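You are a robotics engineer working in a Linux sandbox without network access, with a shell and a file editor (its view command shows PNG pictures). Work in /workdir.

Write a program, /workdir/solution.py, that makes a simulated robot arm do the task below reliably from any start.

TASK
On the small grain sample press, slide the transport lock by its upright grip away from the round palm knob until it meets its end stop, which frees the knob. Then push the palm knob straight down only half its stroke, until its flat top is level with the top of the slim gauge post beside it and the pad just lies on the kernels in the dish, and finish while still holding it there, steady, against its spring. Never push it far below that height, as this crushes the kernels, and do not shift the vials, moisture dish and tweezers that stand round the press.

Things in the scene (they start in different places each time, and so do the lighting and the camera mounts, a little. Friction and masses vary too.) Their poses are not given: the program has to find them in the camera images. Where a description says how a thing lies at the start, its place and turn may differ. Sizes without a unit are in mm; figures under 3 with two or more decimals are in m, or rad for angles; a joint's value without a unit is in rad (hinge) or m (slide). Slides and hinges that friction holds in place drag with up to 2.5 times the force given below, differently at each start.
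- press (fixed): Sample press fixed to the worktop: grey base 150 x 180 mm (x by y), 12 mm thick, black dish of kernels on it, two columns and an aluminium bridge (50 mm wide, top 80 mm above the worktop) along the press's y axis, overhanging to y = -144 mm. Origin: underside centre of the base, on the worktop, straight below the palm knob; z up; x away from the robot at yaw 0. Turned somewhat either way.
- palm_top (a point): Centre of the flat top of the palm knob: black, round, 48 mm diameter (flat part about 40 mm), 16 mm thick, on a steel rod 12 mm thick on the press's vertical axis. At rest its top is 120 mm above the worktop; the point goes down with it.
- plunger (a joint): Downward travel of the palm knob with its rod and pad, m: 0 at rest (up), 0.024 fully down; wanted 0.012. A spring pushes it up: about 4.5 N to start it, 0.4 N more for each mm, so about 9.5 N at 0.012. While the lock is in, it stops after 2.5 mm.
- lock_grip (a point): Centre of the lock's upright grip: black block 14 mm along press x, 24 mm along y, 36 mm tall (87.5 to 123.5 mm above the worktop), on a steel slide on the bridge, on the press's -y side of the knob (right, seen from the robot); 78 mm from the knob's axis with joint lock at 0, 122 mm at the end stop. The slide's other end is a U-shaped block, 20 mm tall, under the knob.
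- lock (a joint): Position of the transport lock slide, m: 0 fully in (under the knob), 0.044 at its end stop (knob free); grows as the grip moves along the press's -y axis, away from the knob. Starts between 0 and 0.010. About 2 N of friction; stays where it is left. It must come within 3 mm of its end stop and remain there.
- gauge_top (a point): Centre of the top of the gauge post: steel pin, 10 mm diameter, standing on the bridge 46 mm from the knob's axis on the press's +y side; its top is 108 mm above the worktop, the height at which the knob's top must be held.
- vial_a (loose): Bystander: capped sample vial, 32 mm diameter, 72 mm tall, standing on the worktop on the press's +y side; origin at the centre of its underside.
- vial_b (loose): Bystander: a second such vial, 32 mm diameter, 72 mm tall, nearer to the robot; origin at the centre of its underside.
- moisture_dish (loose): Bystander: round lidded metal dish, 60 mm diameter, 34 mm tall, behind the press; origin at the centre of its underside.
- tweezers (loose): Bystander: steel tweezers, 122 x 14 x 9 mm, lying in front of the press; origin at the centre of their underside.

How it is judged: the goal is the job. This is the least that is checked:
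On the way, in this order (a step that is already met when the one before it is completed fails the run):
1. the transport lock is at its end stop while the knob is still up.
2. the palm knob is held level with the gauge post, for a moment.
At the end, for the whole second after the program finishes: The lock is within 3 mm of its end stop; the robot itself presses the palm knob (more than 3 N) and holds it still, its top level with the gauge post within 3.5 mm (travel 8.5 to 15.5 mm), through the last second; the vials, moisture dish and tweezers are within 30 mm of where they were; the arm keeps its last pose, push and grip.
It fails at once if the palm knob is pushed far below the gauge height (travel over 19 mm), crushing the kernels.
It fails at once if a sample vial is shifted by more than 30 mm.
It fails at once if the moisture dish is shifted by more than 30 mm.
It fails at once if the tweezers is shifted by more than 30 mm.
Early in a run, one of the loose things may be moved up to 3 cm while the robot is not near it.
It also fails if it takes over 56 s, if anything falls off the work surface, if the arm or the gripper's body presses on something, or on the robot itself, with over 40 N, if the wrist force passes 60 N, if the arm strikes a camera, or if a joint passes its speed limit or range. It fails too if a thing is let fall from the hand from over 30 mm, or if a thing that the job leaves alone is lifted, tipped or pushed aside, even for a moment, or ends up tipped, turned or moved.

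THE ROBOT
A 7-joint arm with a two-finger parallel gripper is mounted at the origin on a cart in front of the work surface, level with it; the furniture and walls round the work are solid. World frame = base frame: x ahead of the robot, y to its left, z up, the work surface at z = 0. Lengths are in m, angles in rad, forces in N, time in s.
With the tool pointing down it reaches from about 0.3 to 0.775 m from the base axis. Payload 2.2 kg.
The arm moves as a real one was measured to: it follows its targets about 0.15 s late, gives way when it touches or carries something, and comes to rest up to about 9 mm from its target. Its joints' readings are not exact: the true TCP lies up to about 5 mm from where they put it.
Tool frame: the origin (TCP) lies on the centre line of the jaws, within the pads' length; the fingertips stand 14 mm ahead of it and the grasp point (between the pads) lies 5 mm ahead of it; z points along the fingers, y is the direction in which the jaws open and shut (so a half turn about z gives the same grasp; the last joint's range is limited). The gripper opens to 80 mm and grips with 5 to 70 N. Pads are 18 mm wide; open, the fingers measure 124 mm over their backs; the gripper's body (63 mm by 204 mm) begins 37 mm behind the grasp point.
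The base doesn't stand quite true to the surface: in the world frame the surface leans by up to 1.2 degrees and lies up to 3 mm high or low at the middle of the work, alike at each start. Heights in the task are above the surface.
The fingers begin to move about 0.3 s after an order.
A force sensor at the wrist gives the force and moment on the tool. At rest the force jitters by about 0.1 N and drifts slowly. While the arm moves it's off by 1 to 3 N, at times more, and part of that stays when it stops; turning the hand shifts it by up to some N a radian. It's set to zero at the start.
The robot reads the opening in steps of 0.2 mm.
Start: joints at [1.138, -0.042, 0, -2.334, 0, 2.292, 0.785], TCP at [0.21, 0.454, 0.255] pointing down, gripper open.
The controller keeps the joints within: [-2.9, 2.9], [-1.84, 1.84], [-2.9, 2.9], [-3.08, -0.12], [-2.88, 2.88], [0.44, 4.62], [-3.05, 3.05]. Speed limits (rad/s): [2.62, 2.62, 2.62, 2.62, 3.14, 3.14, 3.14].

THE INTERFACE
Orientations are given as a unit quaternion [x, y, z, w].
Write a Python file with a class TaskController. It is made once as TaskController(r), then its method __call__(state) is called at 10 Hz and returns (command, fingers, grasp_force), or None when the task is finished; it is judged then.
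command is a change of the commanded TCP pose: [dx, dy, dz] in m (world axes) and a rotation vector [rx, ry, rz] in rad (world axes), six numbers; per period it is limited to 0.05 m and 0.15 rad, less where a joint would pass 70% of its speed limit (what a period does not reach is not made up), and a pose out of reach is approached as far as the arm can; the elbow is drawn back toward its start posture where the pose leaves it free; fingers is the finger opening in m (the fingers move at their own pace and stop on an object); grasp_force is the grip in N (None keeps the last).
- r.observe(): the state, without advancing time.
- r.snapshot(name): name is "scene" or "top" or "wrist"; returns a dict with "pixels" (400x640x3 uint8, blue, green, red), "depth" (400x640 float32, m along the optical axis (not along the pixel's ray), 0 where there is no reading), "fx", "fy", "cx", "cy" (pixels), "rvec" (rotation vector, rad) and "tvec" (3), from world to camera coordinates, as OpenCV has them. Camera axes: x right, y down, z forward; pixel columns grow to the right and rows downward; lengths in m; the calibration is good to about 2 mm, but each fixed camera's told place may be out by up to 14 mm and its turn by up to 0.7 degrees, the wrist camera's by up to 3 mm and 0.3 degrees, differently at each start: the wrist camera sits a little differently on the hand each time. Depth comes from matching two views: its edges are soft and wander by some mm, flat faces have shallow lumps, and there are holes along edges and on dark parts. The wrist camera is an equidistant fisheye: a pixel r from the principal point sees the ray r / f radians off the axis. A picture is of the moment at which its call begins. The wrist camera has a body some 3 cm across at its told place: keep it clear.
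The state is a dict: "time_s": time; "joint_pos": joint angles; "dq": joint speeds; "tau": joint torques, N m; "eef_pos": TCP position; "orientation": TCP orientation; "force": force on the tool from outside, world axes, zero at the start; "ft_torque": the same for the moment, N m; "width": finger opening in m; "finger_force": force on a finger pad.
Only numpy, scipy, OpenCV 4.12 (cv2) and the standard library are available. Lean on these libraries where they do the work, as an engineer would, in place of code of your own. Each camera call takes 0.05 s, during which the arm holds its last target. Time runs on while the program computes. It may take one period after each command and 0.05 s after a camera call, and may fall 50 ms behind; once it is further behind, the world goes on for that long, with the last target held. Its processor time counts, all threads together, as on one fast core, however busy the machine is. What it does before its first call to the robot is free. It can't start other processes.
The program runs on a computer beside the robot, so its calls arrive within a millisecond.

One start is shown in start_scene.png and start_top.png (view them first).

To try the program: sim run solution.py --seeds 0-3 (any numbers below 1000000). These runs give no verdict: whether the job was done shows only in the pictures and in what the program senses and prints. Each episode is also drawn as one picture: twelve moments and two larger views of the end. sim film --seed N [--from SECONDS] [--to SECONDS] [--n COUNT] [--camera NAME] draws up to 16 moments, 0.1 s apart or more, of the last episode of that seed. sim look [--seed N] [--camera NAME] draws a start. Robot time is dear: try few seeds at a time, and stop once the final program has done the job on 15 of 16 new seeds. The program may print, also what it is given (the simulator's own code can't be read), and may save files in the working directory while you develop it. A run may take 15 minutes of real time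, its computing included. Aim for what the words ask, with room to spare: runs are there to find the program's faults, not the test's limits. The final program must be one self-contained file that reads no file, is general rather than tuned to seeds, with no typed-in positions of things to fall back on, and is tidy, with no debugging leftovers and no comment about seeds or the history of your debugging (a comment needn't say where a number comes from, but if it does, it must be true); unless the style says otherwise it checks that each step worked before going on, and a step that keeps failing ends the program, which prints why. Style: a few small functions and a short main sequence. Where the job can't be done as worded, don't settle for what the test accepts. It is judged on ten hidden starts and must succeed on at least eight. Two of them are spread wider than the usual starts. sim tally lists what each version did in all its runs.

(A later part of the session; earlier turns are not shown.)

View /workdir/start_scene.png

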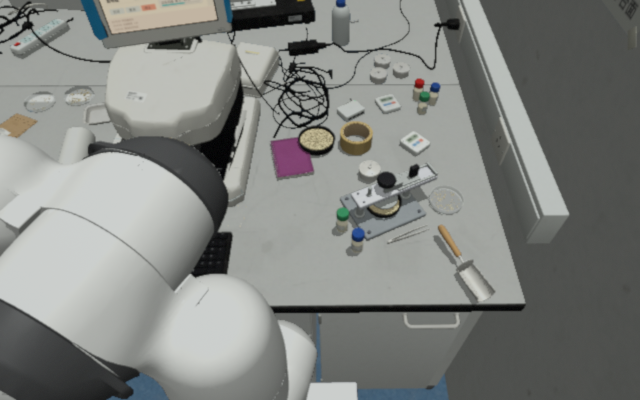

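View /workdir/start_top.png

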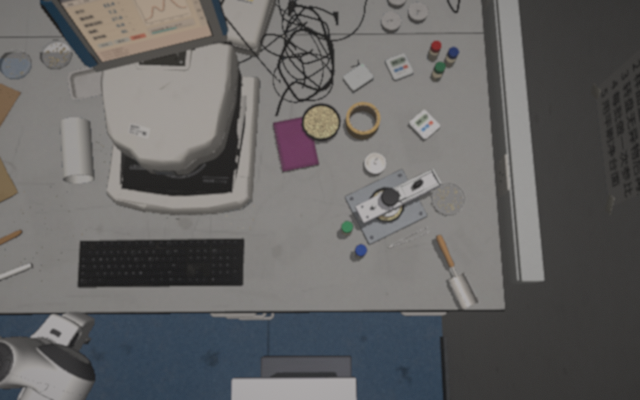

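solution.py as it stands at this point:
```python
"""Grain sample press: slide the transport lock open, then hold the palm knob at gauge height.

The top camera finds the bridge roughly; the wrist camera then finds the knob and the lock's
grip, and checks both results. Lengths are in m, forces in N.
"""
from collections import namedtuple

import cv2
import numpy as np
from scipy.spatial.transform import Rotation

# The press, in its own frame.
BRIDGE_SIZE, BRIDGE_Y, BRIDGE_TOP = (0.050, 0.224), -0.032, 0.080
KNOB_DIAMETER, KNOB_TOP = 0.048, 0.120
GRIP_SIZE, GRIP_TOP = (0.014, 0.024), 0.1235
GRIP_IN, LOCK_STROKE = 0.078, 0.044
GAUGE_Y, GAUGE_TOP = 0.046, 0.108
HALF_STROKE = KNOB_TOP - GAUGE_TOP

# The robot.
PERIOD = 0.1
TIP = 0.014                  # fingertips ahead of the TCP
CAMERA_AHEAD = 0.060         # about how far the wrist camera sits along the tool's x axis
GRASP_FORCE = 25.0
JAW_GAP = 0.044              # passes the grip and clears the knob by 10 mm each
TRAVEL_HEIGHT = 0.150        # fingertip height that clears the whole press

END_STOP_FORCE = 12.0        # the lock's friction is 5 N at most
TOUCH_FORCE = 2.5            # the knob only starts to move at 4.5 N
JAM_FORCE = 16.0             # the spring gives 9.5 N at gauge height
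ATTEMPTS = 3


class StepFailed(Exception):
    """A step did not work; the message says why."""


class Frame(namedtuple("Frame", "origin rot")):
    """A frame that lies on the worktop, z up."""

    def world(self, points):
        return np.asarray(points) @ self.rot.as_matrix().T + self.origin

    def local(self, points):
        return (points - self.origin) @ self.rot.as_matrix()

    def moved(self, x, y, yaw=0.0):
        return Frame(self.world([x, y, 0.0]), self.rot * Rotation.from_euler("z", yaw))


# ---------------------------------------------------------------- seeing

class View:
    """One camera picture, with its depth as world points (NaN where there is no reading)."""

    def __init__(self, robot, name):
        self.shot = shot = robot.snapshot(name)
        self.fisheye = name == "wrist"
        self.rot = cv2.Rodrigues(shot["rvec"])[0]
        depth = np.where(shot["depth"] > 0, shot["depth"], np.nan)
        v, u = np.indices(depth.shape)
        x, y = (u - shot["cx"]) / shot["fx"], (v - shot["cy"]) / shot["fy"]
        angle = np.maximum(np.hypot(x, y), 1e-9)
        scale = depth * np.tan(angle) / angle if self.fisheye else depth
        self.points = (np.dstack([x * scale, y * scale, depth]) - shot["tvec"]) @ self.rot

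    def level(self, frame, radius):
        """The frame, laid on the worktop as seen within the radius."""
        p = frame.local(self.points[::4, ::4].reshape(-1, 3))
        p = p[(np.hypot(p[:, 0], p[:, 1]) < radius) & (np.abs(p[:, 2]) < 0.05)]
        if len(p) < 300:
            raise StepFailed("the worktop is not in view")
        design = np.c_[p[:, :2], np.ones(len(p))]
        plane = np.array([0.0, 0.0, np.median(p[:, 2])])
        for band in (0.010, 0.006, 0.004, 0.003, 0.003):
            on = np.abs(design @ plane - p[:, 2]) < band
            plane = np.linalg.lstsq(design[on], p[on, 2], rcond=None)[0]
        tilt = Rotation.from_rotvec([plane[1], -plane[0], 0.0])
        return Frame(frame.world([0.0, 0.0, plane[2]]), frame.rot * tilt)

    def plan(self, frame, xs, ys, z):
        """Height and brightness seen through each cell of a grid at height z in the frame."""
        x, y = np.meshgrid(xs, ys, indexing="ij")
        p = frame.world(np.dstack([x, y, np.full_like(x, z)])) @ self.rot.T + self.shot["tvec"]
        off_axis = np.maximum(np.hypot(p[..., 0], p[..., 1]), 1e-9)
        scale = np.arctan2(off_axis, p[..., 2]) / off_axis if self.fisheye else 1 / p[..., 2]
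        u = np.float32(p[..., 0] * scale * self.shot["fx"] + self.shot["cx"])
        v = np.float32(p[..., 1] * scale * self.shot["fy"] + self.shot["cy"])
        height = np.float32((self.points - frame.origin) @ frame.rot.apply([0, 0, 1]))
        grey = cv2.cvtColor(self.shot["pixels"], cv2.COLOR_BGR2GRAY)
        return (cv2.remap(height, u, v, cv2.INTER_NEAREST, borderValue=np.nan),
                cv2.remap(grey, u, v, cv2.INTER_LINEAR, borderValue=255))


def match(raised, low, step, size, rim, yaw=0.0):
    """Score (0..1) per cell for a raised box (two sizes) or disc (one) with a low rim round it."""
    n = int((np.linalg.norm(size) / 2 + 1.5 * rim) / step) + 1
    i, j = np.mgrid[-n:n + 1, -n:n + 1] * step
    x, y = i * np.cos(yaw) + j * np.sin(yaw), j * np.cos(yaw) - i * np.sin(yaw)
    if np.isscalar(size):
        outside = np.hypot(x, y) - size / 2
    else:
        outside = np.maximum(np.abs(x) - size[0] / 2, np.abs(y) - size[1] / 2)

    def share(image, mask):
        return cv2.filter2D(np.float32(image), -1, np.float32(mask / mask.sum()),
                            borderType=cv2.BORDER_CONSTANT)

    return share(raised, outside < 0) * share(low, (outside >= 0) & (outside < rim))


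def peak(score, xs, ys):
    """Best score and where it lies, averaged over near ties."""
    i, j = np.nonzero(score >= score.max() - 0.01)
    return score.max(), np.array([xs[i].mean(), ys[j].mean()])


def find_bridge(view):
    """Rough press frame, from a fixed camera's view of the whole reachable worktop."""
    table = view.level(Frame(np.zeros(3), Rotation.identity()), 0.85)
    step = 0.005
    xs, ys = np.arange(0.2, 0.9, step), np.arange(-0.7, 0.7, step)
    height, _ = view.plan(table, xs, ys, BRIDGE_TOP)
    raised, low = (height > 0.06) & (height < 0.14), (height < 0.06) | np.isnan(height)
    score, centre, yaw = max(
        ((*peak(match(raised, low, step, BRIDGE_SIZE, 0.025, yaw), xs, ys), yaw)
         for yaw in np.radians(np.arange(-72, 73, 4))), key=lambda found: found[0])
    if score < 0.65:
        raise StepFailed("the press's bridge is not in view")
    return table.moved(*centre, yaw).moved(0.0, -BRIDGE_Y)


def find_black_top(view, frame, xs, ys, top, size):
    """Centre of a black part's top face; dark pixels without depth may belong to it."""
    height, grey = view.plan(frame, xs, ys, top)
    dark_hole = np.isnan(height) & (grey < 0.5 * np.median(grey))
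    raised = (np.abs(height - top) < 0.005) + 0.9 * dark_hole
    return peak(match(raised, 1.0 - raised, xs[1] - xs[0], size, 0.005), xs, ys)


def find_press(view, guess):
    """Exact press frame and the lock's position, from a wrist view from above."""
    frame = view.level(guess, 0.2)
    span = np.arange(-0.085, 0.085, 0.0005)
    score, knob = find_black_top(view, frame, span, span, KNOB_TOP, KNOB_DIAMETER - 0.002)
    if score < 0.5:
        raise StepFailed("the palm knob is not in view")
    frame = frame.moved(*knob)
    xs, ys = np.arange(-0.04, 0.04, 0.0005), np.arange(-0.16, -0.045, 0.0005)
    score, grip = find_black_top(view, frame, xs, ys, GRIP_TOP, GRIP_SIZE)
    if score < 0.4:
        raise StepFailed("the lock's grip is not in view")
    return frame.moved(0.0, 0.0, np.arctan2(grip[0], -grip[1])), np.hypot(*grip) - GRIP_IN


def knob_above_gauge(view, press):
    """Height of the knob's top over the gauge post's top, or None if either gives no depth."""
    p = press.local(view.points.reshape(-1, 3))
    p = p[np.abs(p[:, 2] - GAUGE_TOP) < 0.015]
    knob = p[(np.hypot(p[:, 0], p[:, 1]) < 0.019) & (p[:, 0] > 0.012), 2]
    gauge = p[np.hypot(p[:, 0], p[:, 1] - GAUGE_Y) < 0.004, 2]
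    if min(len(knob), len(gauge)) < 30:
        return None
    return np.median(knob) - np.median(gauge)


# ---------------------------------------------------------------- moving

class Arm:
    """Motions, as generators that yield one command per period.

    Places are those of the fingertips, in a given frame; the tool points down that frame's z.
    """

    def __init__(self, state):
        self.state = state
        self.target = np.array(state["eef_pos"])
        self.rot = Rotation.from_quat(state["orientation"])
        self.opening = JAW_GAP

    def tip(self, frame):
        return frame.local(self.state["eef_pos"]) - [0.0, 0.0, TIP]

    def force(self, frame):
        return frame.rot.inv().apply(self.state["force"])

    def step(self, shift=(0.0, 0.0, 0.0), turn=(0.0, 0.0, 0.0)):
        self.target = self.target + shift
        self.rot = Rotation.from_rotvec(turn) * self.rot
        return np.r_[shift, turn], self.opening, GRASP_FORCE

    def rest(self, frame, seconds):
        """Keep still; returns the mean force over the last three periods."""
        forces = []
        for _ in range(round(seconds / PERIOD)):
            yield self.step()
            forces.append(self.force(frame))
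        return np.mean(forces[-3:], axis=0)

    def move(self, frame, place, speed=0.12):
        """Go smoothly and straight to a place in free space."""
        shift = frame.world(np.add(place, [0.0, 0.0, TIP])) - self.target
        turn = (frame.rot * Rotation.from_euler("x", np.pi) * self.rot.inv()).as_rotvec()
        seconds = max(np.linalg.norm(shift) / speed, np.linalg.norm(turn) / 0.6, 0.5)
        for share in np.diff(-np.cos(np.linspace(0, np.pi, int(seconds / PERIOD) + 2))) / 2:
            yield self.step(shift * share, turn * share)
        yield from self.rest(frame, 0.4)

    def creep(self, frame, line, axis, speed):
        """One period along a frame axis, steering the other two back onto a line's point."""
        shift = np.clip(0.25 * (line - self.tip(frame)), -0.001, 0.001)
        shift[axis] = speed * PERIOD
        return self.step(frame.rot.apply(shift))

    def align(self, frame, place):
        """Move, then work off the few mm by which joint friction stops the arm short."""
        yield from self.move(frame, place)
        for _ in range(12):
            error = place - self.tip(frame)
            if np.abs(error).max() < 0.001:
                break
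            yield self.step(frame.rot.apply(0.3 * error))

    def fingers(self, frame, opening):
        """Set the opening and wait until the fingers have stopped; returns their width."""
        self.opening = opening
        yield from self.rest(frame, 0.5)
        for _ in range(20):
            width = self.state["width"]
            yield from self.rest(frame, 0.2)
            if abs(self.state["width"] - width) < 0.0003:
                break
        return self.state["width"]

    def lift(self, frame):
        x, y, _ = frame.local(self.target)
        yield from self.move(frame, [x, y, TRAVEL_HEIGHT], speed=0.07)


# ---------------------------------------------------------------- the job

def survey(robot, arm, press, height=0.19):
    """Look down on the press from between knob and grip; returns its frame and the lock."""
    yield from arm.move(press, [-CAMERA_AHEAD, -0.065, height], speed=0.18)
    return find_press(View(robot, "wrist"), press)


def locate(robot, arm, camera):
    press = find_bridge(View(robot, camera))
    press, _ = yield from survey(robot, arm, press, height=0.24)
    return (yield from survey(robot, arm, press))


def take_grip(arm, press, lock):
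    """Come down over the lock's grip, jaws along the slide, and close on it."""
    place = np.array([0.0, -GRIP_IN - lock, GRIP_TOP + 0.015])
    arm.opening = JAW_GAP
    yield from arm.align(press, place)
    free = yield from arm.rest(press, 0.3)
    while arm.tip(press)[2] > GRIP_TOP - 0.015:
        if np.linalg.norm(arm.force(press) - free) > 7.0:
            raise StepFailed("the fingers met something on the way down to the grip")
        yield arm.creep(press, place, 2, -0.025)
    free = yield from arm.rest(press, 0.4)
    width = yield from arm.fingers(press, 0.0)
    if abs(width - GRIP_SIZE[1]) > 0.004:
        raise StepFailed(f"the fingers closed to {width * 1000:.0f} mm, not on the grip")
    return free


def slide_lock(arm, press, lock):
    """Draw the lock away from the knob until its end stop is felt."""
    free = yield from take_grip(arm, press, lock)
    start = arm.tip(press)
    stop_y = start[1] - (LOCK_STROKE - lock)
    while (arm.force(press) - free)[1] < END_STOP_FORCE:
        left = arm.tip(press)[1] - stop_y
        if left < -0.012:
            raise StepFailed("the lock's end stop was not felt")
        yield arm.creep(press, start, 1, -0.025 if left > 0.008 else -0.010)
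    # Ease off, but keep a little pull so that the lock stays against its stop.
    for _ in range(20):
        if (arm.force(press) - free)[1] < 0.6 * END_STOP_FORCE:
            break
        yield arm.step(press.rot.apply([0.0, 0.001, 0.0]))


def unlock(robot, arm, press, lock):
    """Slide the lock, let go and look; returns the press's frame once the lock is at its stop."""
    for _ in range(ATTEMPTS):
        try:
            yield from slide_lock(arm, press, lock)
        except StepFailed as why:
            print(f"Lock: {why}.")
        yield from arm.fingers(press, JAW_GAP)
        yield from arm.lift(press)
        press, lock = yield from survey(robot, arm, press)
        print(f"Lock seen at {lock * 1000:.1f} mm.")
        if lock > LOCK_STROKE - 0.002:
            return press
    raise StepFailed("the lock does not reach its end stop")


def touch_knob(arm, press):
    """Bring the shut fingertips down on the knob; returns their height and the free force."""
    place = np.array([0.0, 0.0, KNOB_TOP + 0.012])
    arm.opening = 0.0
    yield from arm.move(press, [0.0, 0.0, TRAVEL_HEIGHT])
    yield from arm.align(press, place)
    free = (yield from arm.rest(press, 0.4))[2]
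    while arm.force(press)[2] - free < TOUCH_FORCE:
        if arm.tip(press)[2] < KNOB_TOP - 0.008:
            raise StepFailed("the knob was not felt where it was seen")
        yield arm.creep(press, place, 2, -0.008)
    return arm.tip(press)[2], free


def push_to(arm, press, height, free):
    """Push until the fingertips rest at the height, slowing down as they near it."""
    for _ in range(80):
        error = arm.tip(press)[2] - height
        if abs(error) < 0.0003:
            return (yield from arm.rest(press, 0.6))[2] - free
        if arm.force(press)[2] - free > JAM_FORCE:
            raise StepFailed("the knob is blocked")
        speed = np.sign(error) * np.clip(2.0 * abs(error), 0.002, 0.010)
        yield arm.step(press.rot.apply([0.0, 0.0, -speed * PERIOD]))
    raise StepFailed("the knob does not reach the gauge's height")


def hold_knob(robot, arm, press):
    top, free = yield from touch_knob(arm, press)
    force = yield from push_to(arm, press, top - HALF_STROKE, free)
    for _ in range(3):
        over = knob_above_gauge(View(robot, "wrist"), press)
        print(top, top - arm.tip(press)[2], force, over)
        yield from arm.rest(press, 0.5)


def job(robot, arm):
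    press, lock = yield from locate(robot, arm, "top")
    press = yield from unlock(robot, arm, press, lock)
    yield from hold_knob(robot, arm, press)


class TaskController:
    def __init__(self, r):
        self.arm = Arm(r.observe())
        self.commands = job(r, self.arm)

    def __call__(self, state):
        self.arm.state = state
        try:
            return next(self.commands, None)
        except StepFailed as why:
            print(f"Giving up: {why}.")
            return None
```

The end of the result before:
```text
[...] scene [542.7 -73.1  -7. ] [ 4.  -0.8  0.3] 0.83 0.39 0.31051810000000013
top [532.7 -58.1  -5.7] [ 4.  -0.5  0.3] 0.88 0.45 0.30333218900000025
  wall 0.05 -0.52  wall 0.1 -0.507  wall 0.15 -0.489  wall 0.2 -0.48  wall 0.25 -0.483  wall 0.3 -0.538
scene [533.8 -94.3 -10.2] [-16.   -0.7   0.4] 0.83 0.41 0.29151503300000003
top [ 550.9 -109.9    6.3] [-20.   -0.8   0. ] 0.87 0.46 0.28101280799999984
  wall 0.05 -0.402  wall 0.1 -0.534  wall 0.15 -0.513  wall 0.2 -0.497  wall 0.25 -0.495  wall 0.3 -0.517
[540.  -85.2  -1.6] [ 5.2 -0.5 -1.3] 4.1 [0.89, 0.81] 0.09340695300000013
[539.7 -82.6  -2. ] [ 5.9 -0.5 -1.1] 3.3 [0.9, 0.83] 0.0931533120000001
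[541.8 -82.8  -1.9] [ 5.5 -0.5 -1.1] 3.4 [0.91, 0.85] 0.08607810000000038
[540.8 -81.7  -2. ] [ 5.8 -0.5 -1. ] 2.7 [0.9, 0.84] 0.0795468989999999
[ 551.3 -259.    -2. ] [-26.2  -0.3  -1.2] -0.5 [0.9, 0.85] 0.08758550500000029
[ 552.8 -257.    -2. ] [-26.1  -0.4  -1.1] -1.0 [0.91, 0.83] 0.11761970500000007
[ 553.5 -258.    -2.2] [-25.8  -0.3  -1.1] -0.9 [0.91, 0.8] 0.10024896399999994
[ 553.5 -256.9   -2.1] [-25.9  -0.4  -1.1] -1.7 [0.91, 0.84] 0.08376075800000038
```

```bash
cd /workdir; cat > dev/t5.py <<'E'
import sys,pickle,glob,time;sys.path.insert(0,'.')
import solution as S, numpy as np,cv2
class R:
    def __init__(s,d): s.d=d
    def snapshot(s,n): return s.d[n]
im=np.full((700,900,3),255,'u1')
def plot(P,c):
    P=P.reshape(-1,3);P=P[(P[:,0]>.35)&(P[:,0]<.7)&(P[:,1]>-.7)&(P[:,1]<.19)&(P[:,2]>-.05)&(P[:,2]<.64)]
    im[(650-P[:,2]*1e3).astype(int),(200-P[:,1]*1e3).astype(int)]=c
d=pickle.load(open(sorted(glob.glob('data/start*'))[0],'rb'))
plot(S.View(R(d),'top').points,(255,0,0));plot(S.View(R(d),'scene').points,(0,160,0))
log,sn=pickle.load(open(sorted(glob.glob('data/ex1*'))[1],'rb'))
plot(S.View(R({'wrist':sn[0][0]}),'wrist').points,(0,0,255))
im[50::100,::4]=0;im[::4,::100]=0
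cv2.imwrite('pics/a.png',im)
E
python3 dev/t5.py; for s in 3 4 5 6 7 8 9 10 11 12 13 14; do sim look --seed $s --camera top; done > /tmp/l.txt; python3 - <<'E'
import cv2,numpy as np
f=[l.split()[1] for l in open('/tmp/l.txt')]
i=[cv2.imread(x)[80:320,180:560] for x in f]
cv2.imwrite('/workdir/pics/b.png',np.vstack([np.hstack(i[k:k+4]) for k in(0,4,8)]))
E
```

View /workdir/pics/a.png

View /workdir/pics/b.png

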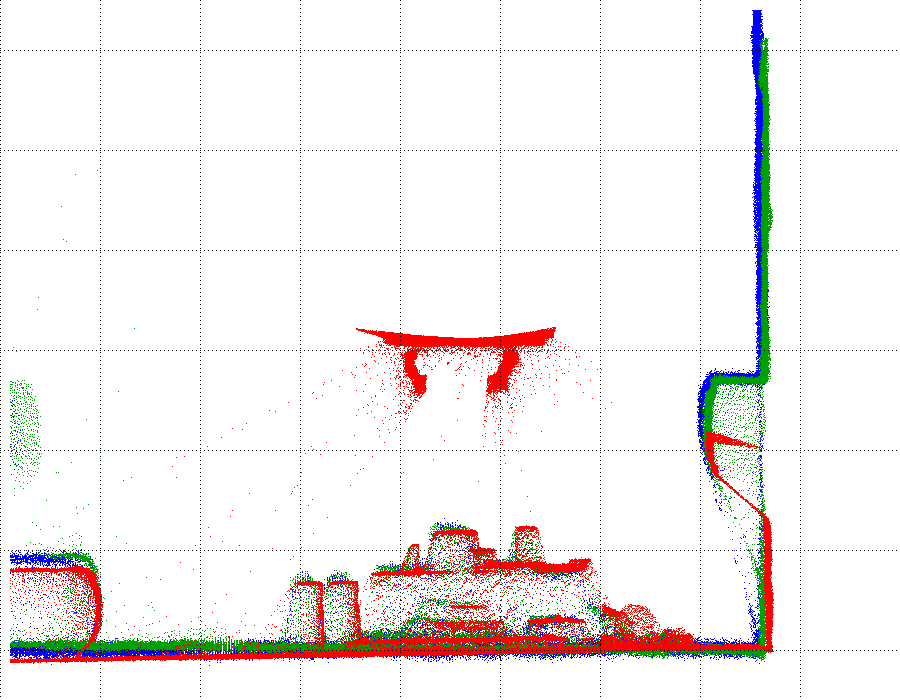

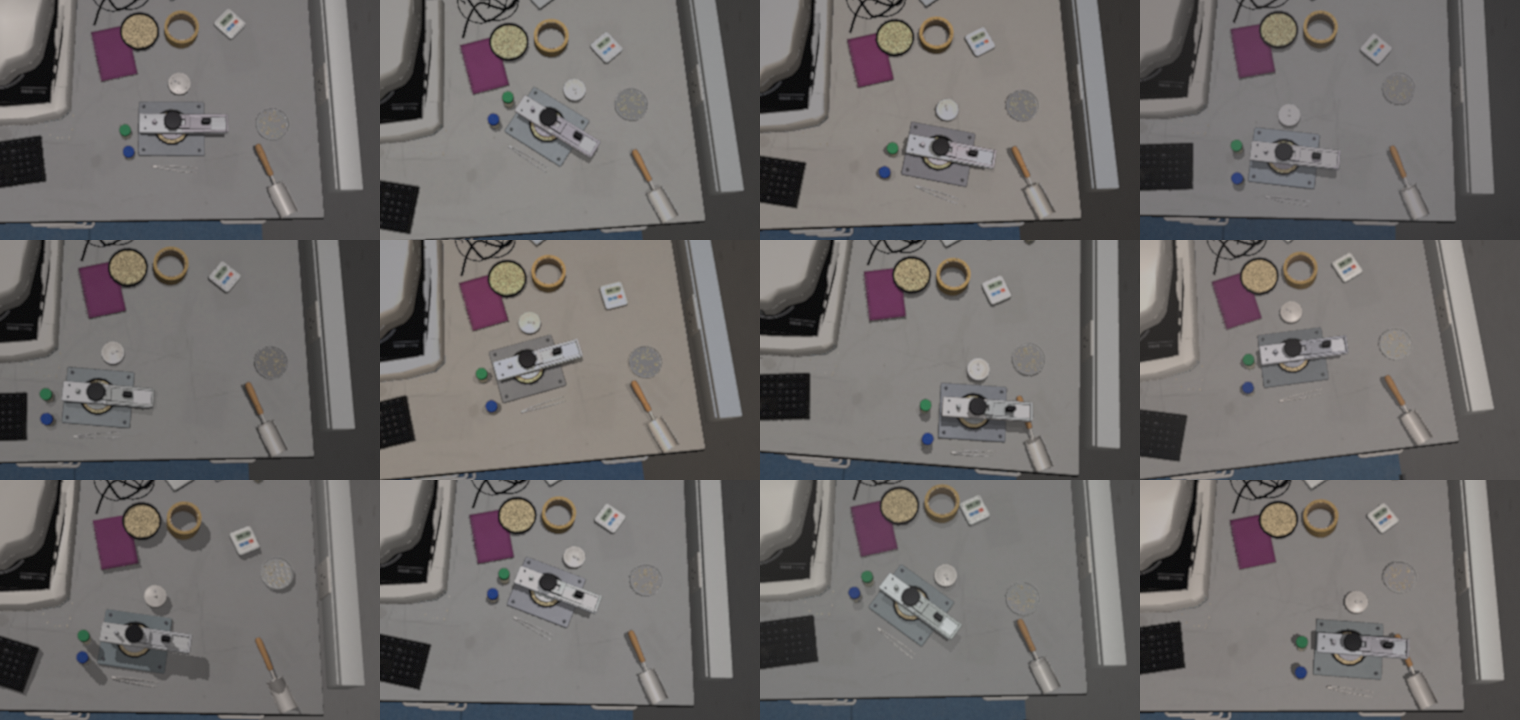

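```bash
cd /workdir; python3 - <<'E'
s=open('solution.py').read()
def rep(a,b):
    global s
    assert s.count(a)==1,a
    s=s.replace(a,b)
rep('''CAMERA_AHEAD = 0.060         # about how far the wrist camera sits along the tool's x axis
GRASP_FORCE = 25.0
JAW_GAP = 0.044              # passes the grip and clears the knob by 10 mm each
''','''CAMERA_AHEAD = 0.069         # wrist camera along the tool's x axis
GRASP_FORCE = 40.0
JAW_GAP = 0.060
# The hand points down with its jaws across the slide and its camera on the gauge post's side,
# which keeps its long body away from the wall beyond the lock's end stop.
HAND_TURN = Rotation.from_euler("xz", [180, 90], degrees=True)
''')
rep('Rotation.from_euler("x", np.pi)','HAND_TURN')
rep('''def survey(robot, arm, press, height=0.19):
    """Look down on the press from between knob and grip; returns its frame and the lock."""
    yield from arm.move(press, [-CAMERA_AHEAD, -0.065, height], speed=0.18)''','''def survey(robot, arm, press, y=-0.015, height=0.20):
    """Look down on the press, the camera over its point y; returns its frame and the lock."""
    yield from arm.move(press, [0.0, y - CAMERA_AHEAD, height], speed=0.18)''')
rep("press, height=0.24)","press, y=0.01, height=0.25)")
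rep("jaws along the slide, and","and")
rep("width - GRIP_SIZE[1]","width - GRIP_SIZE[0]")
rep("yield arm.creep(press, start, 1, -0.025 if left > 0.008 else -0.010)","speed = 0.025 if left > 0.008 else 0.010\n        yield arm.step(press.rot.apply([0.0, -speed * PERIOD, 0.0]))")
rep("(p[:, 0] > 0.012)","(p[:, 1] > 0.012)")
open('solution.py','w').write(s)
E
cat > dev/wrap.py <<'E'

import pickle as _pk, time as _t
_TC=TaskController
class _R:
    def __init__(s,r): s.r=r; s.snaps=[]; s.st=None
    def observe(s): return s.r.observe()
    def snapshot(s,n):
        x=s.r.snapshot(n); s.snaps.append((n,x,s.st)); return x
class TaskController:
    def __init__(s,r): s.r=_R(r); s.c=_TC(s.r); s.log=[]; s.tail=None
    def __call__(s,st):
        s.r.st=st
        g=s.c.commands; names=[]
        while g is not None and hasattr(g,'gi_code'): names.append(g.gi_code.co_name); g=g.gi_yieldfrom
        s.log.append(dict(st,cmd=s.c.arm.target.copy(),where='/'.join(names[1:])))
        if s.tail is None:
            c=s.c(st)
            if c is not None: return c
            s.tail=TAIL
        if s.tail>0:
            s.tail-=1; return s.c.arm.step()
        s.r.snapshot('wrist')
        f='/workdir/data/run_%d.pkl'%(_t.time()*1000); print(f)
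        _pk.dump((s.log,s.r.snaps),open(f,'wb'))
TAIL=12
E
cat solution.py dev/wrap.py > dev/logged.py; sim run dev/logged.py --seeds 9
```

```text
seed 9: ran (44.22 s, 0.17 s of it while the program computed)
  peaks (forces smoothed over 0.04 s; joint_speed as a share of its limit): {'wrist_N': 13.95, 'joint_speed': 0.26}
  printed:
    Lock seen at 40.5 mm.
    Lock seen at 40.8 mm.
    Lock seen at 40.3 mm.
    Giving up: the lock does not reach its end stop.
    /workdir/data/run_1799220211854.pkl
seed 9 drawn, picture: /workdir/pics/film_6_9.png
1 run
```

```bash
cd /workdir; cat > dev/show.py <<'E'
import sys,pickle,glob;sys.path.insert(0,'.')
import numpy as np,cv2
np.set_printoptions(suppress=True,precision=1,linewidth=200,floatmode='fixed')
log,sn=pickle.load(open(sorted(glob.glob('data/run*'))[int(sys.argv[1])],'rb'))
for l in log:
    if float(sys.argv[2])<=l['time_s']<=float(sys.argv[3]): print('%.1f'%l['time_s'],l['eef_pos']*1e3,(l['cmd']-l['eef_pos'])*1e3,l['force'],'%.1f'%(l['width']*1e3),l['where'].split('/',1)[-1])
im=[]
for n,s,st in sn:
    if n=='wrist':
        d=cv2.applyColorMap(np.clip(s['depth']/.35*255,0,255).astype('u1'),cv2.COLORMAP_TURBO);d[s['depth']==0]=0
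        im.append(np.hstack([s['pixels'],d]))
cv2.imwrite('pics/a.png',np.vstack([im[0],im[1],im[2],im[-1]]))
E
python3 dev/show.py -1 7 21
```

View /workdir/pics/a.png

View /workdir/pics/film_6_9.png

```text
7.0 [ 459.9 -348.3  149.8] [ 3.9 -3.6  0.5] [-0.3  0.5 -1.3] 59.9 slide_lock/take_grip/align/move/rest
7.1 [ 460.4 -348.7  147.2] [ 3.3 -3.3  3.0] [-0.1  0.3 -0.6] 59.9 slide_lock/take_grip/align/move/rest
7.2 [ 461.2 -349.5  147.9] [ 2.5 -2.4  2.4] [ 0.3 -0.1 -0.2] 59.9 slide_lock/take_grip/align/move/rest
7.3 [ 461.7 -349.8  148.1] [ 2.0 -2.1  2.2] [-0.1  0.0 -0.4] 59.9 slide_lock/take_grip/align/move/rest
7.4 [ 461.9 -349.6  147.9] [ 2.4 -3.0  3.0] [-0.2  0.0 -0.3] 59.9 slide_lock/take_grip/align
7.5 [ 462.4 -349.6  148.0] [ 2.4 -3.7  3.6] [-0.5 -0.1 -0.6] 59.9 slide_lock/take_grip/align
7.6 [ 463.3 -350.2  148.7] [ 1.9 -3.8  3.6] [-0.5  0.4 -0.1] 59.9 slide_lock/take_grip/align
7.7 [ 464.2 -350.9  149.4] [ 1.2 -3.6  3.3] [-0.0  0.3 -0.0] 59.9 slide_lock/take_grip/align
7.8 [ 464.7 -351.6  150.0] [ 0.5 -3.3  3.1] [ 0.0  0.4 -0.4] 59.9 slide_lock/take_grip/align
7.9 [ 464.9 -351.9  150.1] [ 0.3 -2.9  2.9] [-0.3  0.1 -0.5] 59.9 slide_lock/take_grip/rest
8.0 [ 465.0 -352.0  150.1] [ 0.2 -2.9  2.9] [-0.1  0.1 -0.5] 59.9 slide_lock/take_grip/rest
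8.1 [ 465.1 -351.9  149.9] [ 0.1 -2.9  3.1] [-0.3  0.1 -0.3] 59.9 slide_lock/take_grip/rest
8.2 [ 465.2 -351.9  149.8] [-0.3 -3.0  0.7] [ 0.0  0.1 -0.2] 59.9 slide_lock/take_grip
8.3 [ 465.1 -351.9  149.6] [-0.5 -3.1 -1.6] [-0.3  0.1 -0.1] 59.9 slide_lock/take_grip
8.4 [ 464.8 -352.0  149.4] [-0.6 -3.0 -3.9] [-0.4  0.2 -0.4] 59.9 slide_lock/take_grip
8.5 [ 464.0 -351.8  148.5] [-0.1 -3.3 -5.5] [-0.5 -0.1  0.5] 59.9 slide_lock/take_grip
8.6 [ 462.9 -351.3  146.8] [ 0.9 -3.9 -6.3] [-0.4  0.5 -0.0] 59.9 slide_lock/take_grip
8.7 [ 462.4 -351.1  144.4] [ 1.7 -4.3 -6.4] [-0.3  0.7  0.2] 59.9 slide_lock/take_grip
8.8 [ 462.3 -351.2  141.7] [ 2.1 -4.6 -6.2] [ 0.1  0.2 -0.1] 59.9 slide_lock/take_grip
8.9 [ 462.4 -351.2  138.9] [ 2.4 -4.8 -5.9] [ 0.3  0.4 -0.1] 59.9 slide_lock/take_grip
9.0 [ 462.5 -351.3  136.3] [ 2.6 -5.0 -5.8] [-0.3  0.2 -0.4] 59.9 slide_lock/take_grip
9.1 [ 462.5 -351.4  133.9] [ 2.9 -5.1 -5.8] [-0.7 -0.3 -0.1] 59.9 slide_lock/take_grip
9.2 [ 462.6 -351.5  131.4] [ 3.2 -5.3 -5.9] [-0.1  0.2  0.6] 59.9 slide_lock/take_grip
9.3 [ 462.6 -351.6  129.0] [ 3.4 -5.4 -6.0] [-0.3  0.2 -0.8] 59.9 slide_lock/take_grip
9.4 [ 462.6 -351.7  126.6] [ 3.7 -5.6 -6.0] [-0.7  0.2 -0.5] 59.9 slide_lock/take_grip
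9.5 [ 462.6 -351.8  124.1] [ 4.0 -5.8 -6.0] [-0.4 -0.1 -0.3] 59.9 slide_lock/take_grip
9.6 [ 462.7 -351.8  121.6] [ 4.2 -6.0 -6.0] [-0.9  0.3  0.1] 59.9 slide_lock/take_grip
9.7 [ 462.7 -351.8  119.1] [ 4.5 -6.2 -6.0] [-0.4 -0.0 -0.1] 59.9 slide_lock/take_grip
9.8 [ 462.8 -352.0  116.7] [ 4.4 -6.0 -3.7] [-0.2 -0.3  0.0] 59.9 slide_lock/take_grip/rest
9.9 [ 463.0 -352.2  115.1] [ 4.2 -5.8 -2.1] [ 0.1 -0.0 -0.0] 59.9 slide_lock/take_grip/rest
10.0 [ 463.4 -352.5  114.9] [ 3.8 -5.5 -1.8] [ 0.0  0.2 -0.6] 59.9 slide_lock/take_grip/rest
10.1 [ 463.7 -352.7  115.2] [ 3.5 -5.3 -2.1] [-0.2  0.0 -0.2] 59.9 slide_lock/take_grip/rest
10.2 [ 463.7 -352.8  115.2] [ 3.4 -5.2 -2.1] [-0.2  0.3 -0.1] 59.9 slide_lock/take_grip/fingers/rest
10.3 [ 463.7 -352.8  115.2] [ 3.5 -5.3 -2.1] [-0.1  0.2 -0.1] 59.9 slide_lock/take_grip/fingers/rest
10.4 [ 463.7 -352.8  115.1] [ 3.5 -5.3 -2.0] [-0.1  0.0 -0.3] 59.9 slide_lock/take_grip/fingers/rest
10.5 [ 463.7 -352.8  115.1] [ 3.5 -5.2 -2.0] [-0.1  0.1 -0.3] 53.9 slide_lock/take_grip/fingers/rest
10.6 [ 463.7 -352.8  115.1] [ 3.5 -5.2 -2.0] [-0.1  0.2 -0.4] 44.2 slide_lock/take_grip/fingers/rest
10.7 [ 463.7 -352.8  115.1] [ 3.5 -5.3 -2.0] [-0.2  0.1 -0.2] 34.4 slide_lock/take_grip/fingers/rest
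10.8 [ 463.7 -352.8  115.1] [ 3.5 -5.2 -2.0] [-0.1  0.2 -0.2] 24.4 slide_lock/take_grip/fingers/rest
10.9 [ 463.7 -352.8  115.0] [ 3.5 -5.2 -2.0] [-0.9 -0.0  0.3] 14.4 slide_lock/take_grip/fingers/rest
11.0 [ 463.7 -352.9  115.0] [ 3.5 -5.2 -1.9] [-2.3  1.8  1.1] 13.8 slide_lock/take_grip/fingers/rest
11.1 [ 463.7 -352.8  115.0] [ 3.5 -5.2 -1.9] [-2.3  1.6  2.1] 13.8 slide_lock/take_grip/fingers/rest
11.2 [ 463.7 -352.8  115.0] [ 3.5 -5.2 -1.9] [-2.5  1.7  2.6] 13.8 slide_lock/take_grip/fingers/rest
11.3 [ 463.7 -352.9  115.0] [ 3.6 -7.6 -1.8] [-2.6  2.2  2.7] 13.8 slide_lock
11.4 [ 463.7 -353.0  115.0] [  3.6 -10.0  -1.8] [-2.1  3.0  1.6] 13.8 slide_lock
11.5 [ 463.6 -353.4  115.1] [  3.7 -12.1  -1.8] [-0.7  2.9 -0.6] 13.8 slide_lock
11.6 [ 463.6 -354.8  115.1] [  3.8 -13.2  -1.8] [-1.4  2.7 -1.3] 13.8 slide_lock
11.7 [ 463.6 -357.3  115.1] [  3.8 -13.2  -1.8] [-1.1  2.8 -1.5] 13.8 slide_lock
11.8 [ 463.6 -360.0  115.1] [  3.9 -13.0  -1.7] [-1.3  3.3 -0.2] 13.8 slide_lock
11.9 [ 463.7 -362.6  115.1] [  3.9 -12.9  -1.7] [-1.4  2.9  0.3] 13.8 slide_lock
12.0 [ 463.7 -365.0  115.2] [  4.0 -13.0  -1.7] [-1.2  2.9  0.6] 13.8 slide_lock
12.1 [ 463.7 -367.5  115.2] [  4.0 -13.0  -1.6] [-1.8  3.9 -0.4] 13.8 slide_lock
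12.2 [ 463.7 -370.1  115.2] [  4.0 -12.9  -1.6] [-1.5  2.6  0.2] 13.8 slide_lock
12.3 [ 463.7 -372.7  115.2] [  4.1 -12.8  -1.6] [-1.8  3.4  0.8] 13.8 slide_lock
12.4 [ 463.7 -375.4  115.2] [  4.1 -12.6  -1.5] [-2.6  3.6  1.2] 13.8 slide_lock
12.5 [ 463.7 -377.9  115.2] [  4.2 -12.6  -1.5] [-1.8  2.9  0.6] 13.8 slide_lock
12.6 [ 463.7 -380.3  115.2] [  4.2 -12.7  -1.5] [-1.7  3.8  0.2] 13.8 slide_lock
12.7 [ 463.7 -382.7  115.3] [  4.3 -12.8  -1.4] [-1.5  3.1  0.4] 13.8 slide_lock
12.8 [ 463.7 -385.3  115.3] [  4.3 -12.7  -1.4] [-2.2  3.0  0.4] 13.8 slide_lock
12.9 [ 463.7 -387.7  115.3] [  4.3 -12.8  -1.3] [-2.2  3.0  1.1] 13.8 slide_lock
13.0 [ 463.8 -390.2  115.3] [  4.4 -11.3  -1.3] [-1.9  3.1  0.8] 13.8 slide_lock
13.1 [ 463.8 -392.2  115.3] [  4.4 -10.3  -1.3] [-2.5  2.9  1.0] 13.8 slide_lock
13.2 [ 463.8 -392.3  115.3] [  4.4 -11.2  -1.3] [-3.5  4.3  2.1] 13.8 slide_lock
13.3 [ 463.8 -392.4  115.3] [  4.4 -12.1  -1.3] [-3.2  4.9  1.2] 13.8 slide_lock
13.4 [ 463.8 -392.4  115.3] [  4.4 -13.1  -1.2] [-3.3  5.8  1.1] 13.8 slide_lock
13.5 [ 463.8 -392.5  115.3] [  4.5 -14.0  -1.2] [-3.4  6.6  1.2] 13.8 slide_lock
13.6 [ 463.8 -392.5  115.3] [  4.5 -15.0  -1.2] [-3.6  7.5  1.1] 13.8 slide_lock
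13.7 [ 463.8 -392.6  115.3] [  4.5 -15.9  -1.1] [-3.7  8.2  1.3] 13.8 slide_lock
13.8 [ 463.8 -392.6  115.3] [  4.5 -16.9  -1.1] [-4.0  9.2  1.2] 13.8 slide_lock
13.9 [ 463.8 -392.7  115.2] [  4.6 -17.8  -1.1] [-4.1  9.7  1.3] 13.8 slide_lock
14.0 [ 463.8 -392.7  115.2] [  4.6 -18.7  -1.1] [-4.4 10.8  1.6] 13.8 slide_lock
14.1 [ 463.8 -392.8  115.2] [  4.6 -19.7  -1.1] [-4.5 11.7  1.5] 13.8 slide_lock
14.2 [ 463.8 -392.9  115.2] [  4.6 -20.6  -1.0] [-4.5 12.3  1.5] 13.8 slide_lock
14.3 [ 463.8 -392.9  115.2] [  4.6 -19.6  -1.0] [-4.7 13.0  1.7] 13.8 slide_lock
14.4 [ 463.8 -392.9  115.2] [  4.6 -18.6  -1.1] [-4.8 12.4  1.6] 13.8 slide_lock
14.5 [ 463.8 -392.9  115.2] [  4.5 -17.6  -1.1] [-5.1 11.9  1.6] 13.8 slide_lock
14.6 [ 463.8 -392.8  115.2] [  4.5 -16.7  -1.1] [-5.3 11.5  1.8] 13.8 slide_lock
14.7 [ 463.8 -392.8  115.2] [  4.4 -15.7  -1.1] [-5.6 11.0  2.0] 13.8 slide_lock
14.8 [ 463.9 -392.8  115.2] [  4.4 -14.7  -1.1] [-5.9 10.7  2.2] 13.8 slide_lock
14.9 [ 463.9 -392.7  115.2] [  4.3 -13.8  -1.1] [-6.1 10.4  2.2] 13.8 slide_lock
15.0 [ 463.9 -392.7  115.2] [  4.3 -12.8  -1.2] [-6.2 10.1  2.3] 13.8 slide_lock
15.1 [ 463.9 -392.7  115.2] [  4.3 -11.8  -1.2] [-6.5  9.5  2.5] 13.8 slide_lock
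15.2 [ 463.9 -392.6  115.2] [  4.2 -10.8  -1.2] [-6.5  8.9  2.9] 13.8 slide_lock
15.3 [ 463.9 -392.6  115.2] [ 4.2 -9.9 -1.2] [-6.6  8.3  3.1] 13.8 slide_lock
15.4 [ 463.9 -392.6  115.2] [ 4.2 -8.9 -1.2] [-6.7  7.8  3.4] 13.8 slide_lock
15.5 [ 464.0 -392.5  115.1] [ 4.1 -8.0 -1.2] [-6.9  7.4  3.7] 13.8 slide_lock
15.6 [ 464.0 -392.5  115.1] [ 4.1 -7.0 -1.2] [-6.8  6.7  4.1] 13.8 slide_lock
15.7 [ 464.0 -392.5  115.1] [ 4.1 -7.0 -1.2] [-6.9  6.3  4.3] 13.8 fingers/rest
15.8 [ 464.0 -392.5  115.1] [ 4.1 -7.0 -1.2] [-6.7  6.4  4.3] 13.8 fingers/rest
15.9 [ 464.0 -392.5  115.1] [ 4.1 -7.0 -1.2] [-6.7  6.3  4.3] 13.8 fingers/rest
16.0 [ 464.4 -393.1  115.5] [ 3.6 -6.4 -1.6] [-0.3  0.2 -0.1] 20.0 fingers/rest
16.1 [ 465.1 -393.8  116.3] [ 3.0 -5.7 -2.4] [-0.2  0.3 -0.1] 29.5 fingers/rest
16.2 [ 465.2 -394.0  116.5] [ 2.9 -5.5 -2.5] [-0.4  0.0 -0.3] 39.5 fingers/rest
16.3 [ 465.1 -394.0  116.4] [ 3.0 -5.5 -2.5] [-0.4  0.0 -0.2] 49.5 fingers/rest
16.4 [ 465.1 -394.0  116.3] [ 3.0 -5.5 -2.4] [-0.4  0.2 -0.2] 58.0 fingers/rest
16.5 [ 465.1 -394.0  116.3] [ 3.0 -5.5 -2.4] [-0.4  0.1 -0.1] 59.7 fingers/rest
16.6 [ 465.1 -394.0  116.3] [ 3.0 -5.5 -2.4] [-0.4  0.1 -0.3] 59.9 fingers/rest
16.7 [ 465.1 -394.0  116.3] [ 3.0 -5.5 -2.4] [-0.4  0.2 -0.2] 59.9 fingers/rest
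16.8 [ 465.1 -394.0  116.3] [ 3.0 -5.4 -0.0] [-0.4  0.1 -0.3] 59.9 lift/move
16.9 [ 465.5 -394.3  116.8] [ 2.6 -5.0  6.3] [-0.6 -0.1 -1.2] 59.9 lift/move
17.0 [ 467.2 -395.8  118.7] [ 0.8 -3.3 14.2] [-0.2  0.2 -0.9] 59.9 lift/move
17.1 [ 470.4 -398.2  123.3] [-2.4 -0.7 20.4] [ 1.1  0.6 -0.6] 59.9 lift/move
17.2 [ 472.9 -400.0  131.8] [-4.9  1.3 21.7] [-0.8 -0.0 -0.3] 59.9 lift/move
17.3 [ 473.7 -400.3  143.1] [-5.8  1.8 17.2] [ 0.0 -1.7 -0.9] 59.9 lift/move
17.4 [ 473.6 -400.0  153.8] [-5.7  1.5  8.9] [ 0.4 -1.6  0.7] 59.9 lift/move
17.5 [ 473.2 -399.5  160.3] [-5.3  1.0  2.4] [-0.2 -0.4  0.3] 59.9 lift/move/rest
17.6 [ 472.9 -399.2  161.4] [-4.9  0.7  1.3] [ 0.2 -0.2 -0.2] 59.9 lift/move/rest
17.7 [ 472.3 -398.8  160.8] [-4.3  0.3  1.9] [-0.1 -0.0 -0.1] 59.9 lift/move/rest
17.8 [ 472.1 -398.7  160.6] [-4.2  0.2  2.1] [-0.2  0.1  0.0] 59.9 lift/move/rest
17.9 [ 472.2 -398.7  160.6] [-4.5  3.1  5.4] [-0.4 -0.1  0.1] 59.9 survey/move
18.0 [ 472.7 -398.0  160.7] [-5.8 10.5 14.3] [ 0.0 -0.3 -0.4] 59.9 survey/move
18.1 [ 474.4 -394.6  163.7] [-8.5 18.3 23.6] [-1.3 -1.6 -1.8] 59.9 survey/move
18.2 [ 476.1 -387.2  172.8] [-11.4  21.9  26.8] [-0.6  0.0 -0.8] 59.9 survey/move
18.3 [ 476.6 -376.6  186.9] [-12.7  19.4  21.6] [-1.6  0.9  0.4] 59.9 survey/move
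18.4 [ 475.4 -365.5  201.1] [-11.8  11.3  10.7] [ 0.1 -1.7  0.8] 59.9 survey/move
18.5 [ 472.7 -357.7  210.2] [-9.0  3.5  1.6] [-0.7  0.5  0.9] 59.9 survey/move/rest
18.6 [ 469.6 -354.7  212.2] [-6.0  0.5 -0.4] [-0.9  0.0  0.4] 59.9 survey/move/rest
18.7 [ 468.0 -353.5  210.5] [-4.4 -0.7  1.3] [ 0.0 -0.3 -0.3] 59.9 survey/move/rest
18.8 [ 467.5 -353.1  209.7] [-3.8 -1.1  2.1] [-0.2  0.4 -0.1] 59.9 survey/move/rest
19.0 [ 467.5 -353.1  209.7] [-3.8 -3.5 -2.0] [-0.1  0.3  0.2] 59.9 slide_lock/take_grip/align/move
19.1 [ 466.9 -353.0  209.2] [ -3.1 -10.0 -12.6] [ 0.4 -0.1  0.5] 59.9 slide_lock/take_grip/align/move
19.2 [ 464.2 -354.5  205.2] [ -0.3 -17.5 -23.9] [-1.6 -0.7  1.5] 59.9 slide_lock/take_grip/align/move
19.3 [ 460.4 -359.3  194.1] [  3.7 -21.5 -28.1] [-0.6  0.6  1.5] 59.9 slide_lock/take_grip/align/move
19.4 [ 457.7 -367.1  177.6] [  6.4 -20.2 -22.7] [-0.9 -0.0  1.1] 59.9 slide_lock/take_grip/align/move
19.5 [ 457.2 -375.4  161.4] [  6.9 -14.3 -10.6] [ 0.4  0.4 -0.8] 59.9 slide_lock/take_grip/align/move
19.6 [ 458.7 -381.3  150.8] [ 5.4 -8.4  0.0] [-0.7 -1.5 -1.5] 59.9 slide_lock/take_grip/align/move/rest
19.7 [ 461.0 -383.8  147.9] [ 3.2 -5.9  2.9] [ 0.2 -0.1 -0.6] 59.9 slide_lock/take_grip/align/move/rest
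19.8 [ 462.6 -385.2  149.6] [ 1.6 -4.5  1.2] [0.1 0.3 0.7] 59.9 slide_lock/take_grip/align/move/rest
19.9 [ 463.3 -385.7  150.4] [ 0.9 -4.0  0.4] [-0.3  0.1  0.0] 59.9 slide_lock/take_grip/align/move/rest
20.0 [ 463.3 -385.8  150.4] [ 1.1 -5.2  0.5] [-0.4 -0.1 -0.2] 59.9 slide_lock/take_grip/align
20.1 [ 463.4 -385.8  150.5] [ 1.3 -6.3  0.6] [-0.2  0.0 -0.6] 59.9 slide_lock/take_grip/align
20.2 [ 463.7 -386.1  150.9] [ 1.2 -7.1  0.2] [ 0.3  0.2 -0.3] 59.9 slide_lock/take_grip/align
20.3 [ 464.2 -386.7  151.6] [ 0.9 -7.6 -0.5] [-0.1  0.2 -0.4] 59.9 slide_lock/take_grip/align
20.4 [ 464.2 -387.6  152.2] [ 0.8 -7.6 -1.3] [-0.4  0.4 -0.2] 59.9 slide_lock/take_grip/align
20.5 [ 463.9 -388.5  152.5] [ 1.1 -7.4 -2.0] [0.2 0.0 0.2] 59.9 slide_lock/take_grip/align
20.6 [ 463.5 -389.2  152.6] [ 1.5 -7.1 -2.6] [-0.2  0.1 -0.1] 59.9 slide_lock/take_grip/align
20.7 [ 463.3 -389.5  152.3] [ 1.9 -6.9 -2.9] [-0.0  0.0  0.2] 59.9 slide_lock/take_grip/align
20.8 [ 463.4 -389.6  151.8] [ 2.1 -6.9 -2.9] [ 0.0 -0.2 -0.2] 59.9 slide_lock/take_grip/align
20.9 [ 463.5 -389.7  151.2] [ 2.2 -6.8 -2.6] [0.1 0.2 0.2] 59.9 slide_lock/take_grip/align
21.0 [ 463.7 -389.9  150.8] [ 2.0 -6.6 -2.1] [-0.0 -0.1 -0.1] 59.9 slide_lock/take_grip/rest
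```

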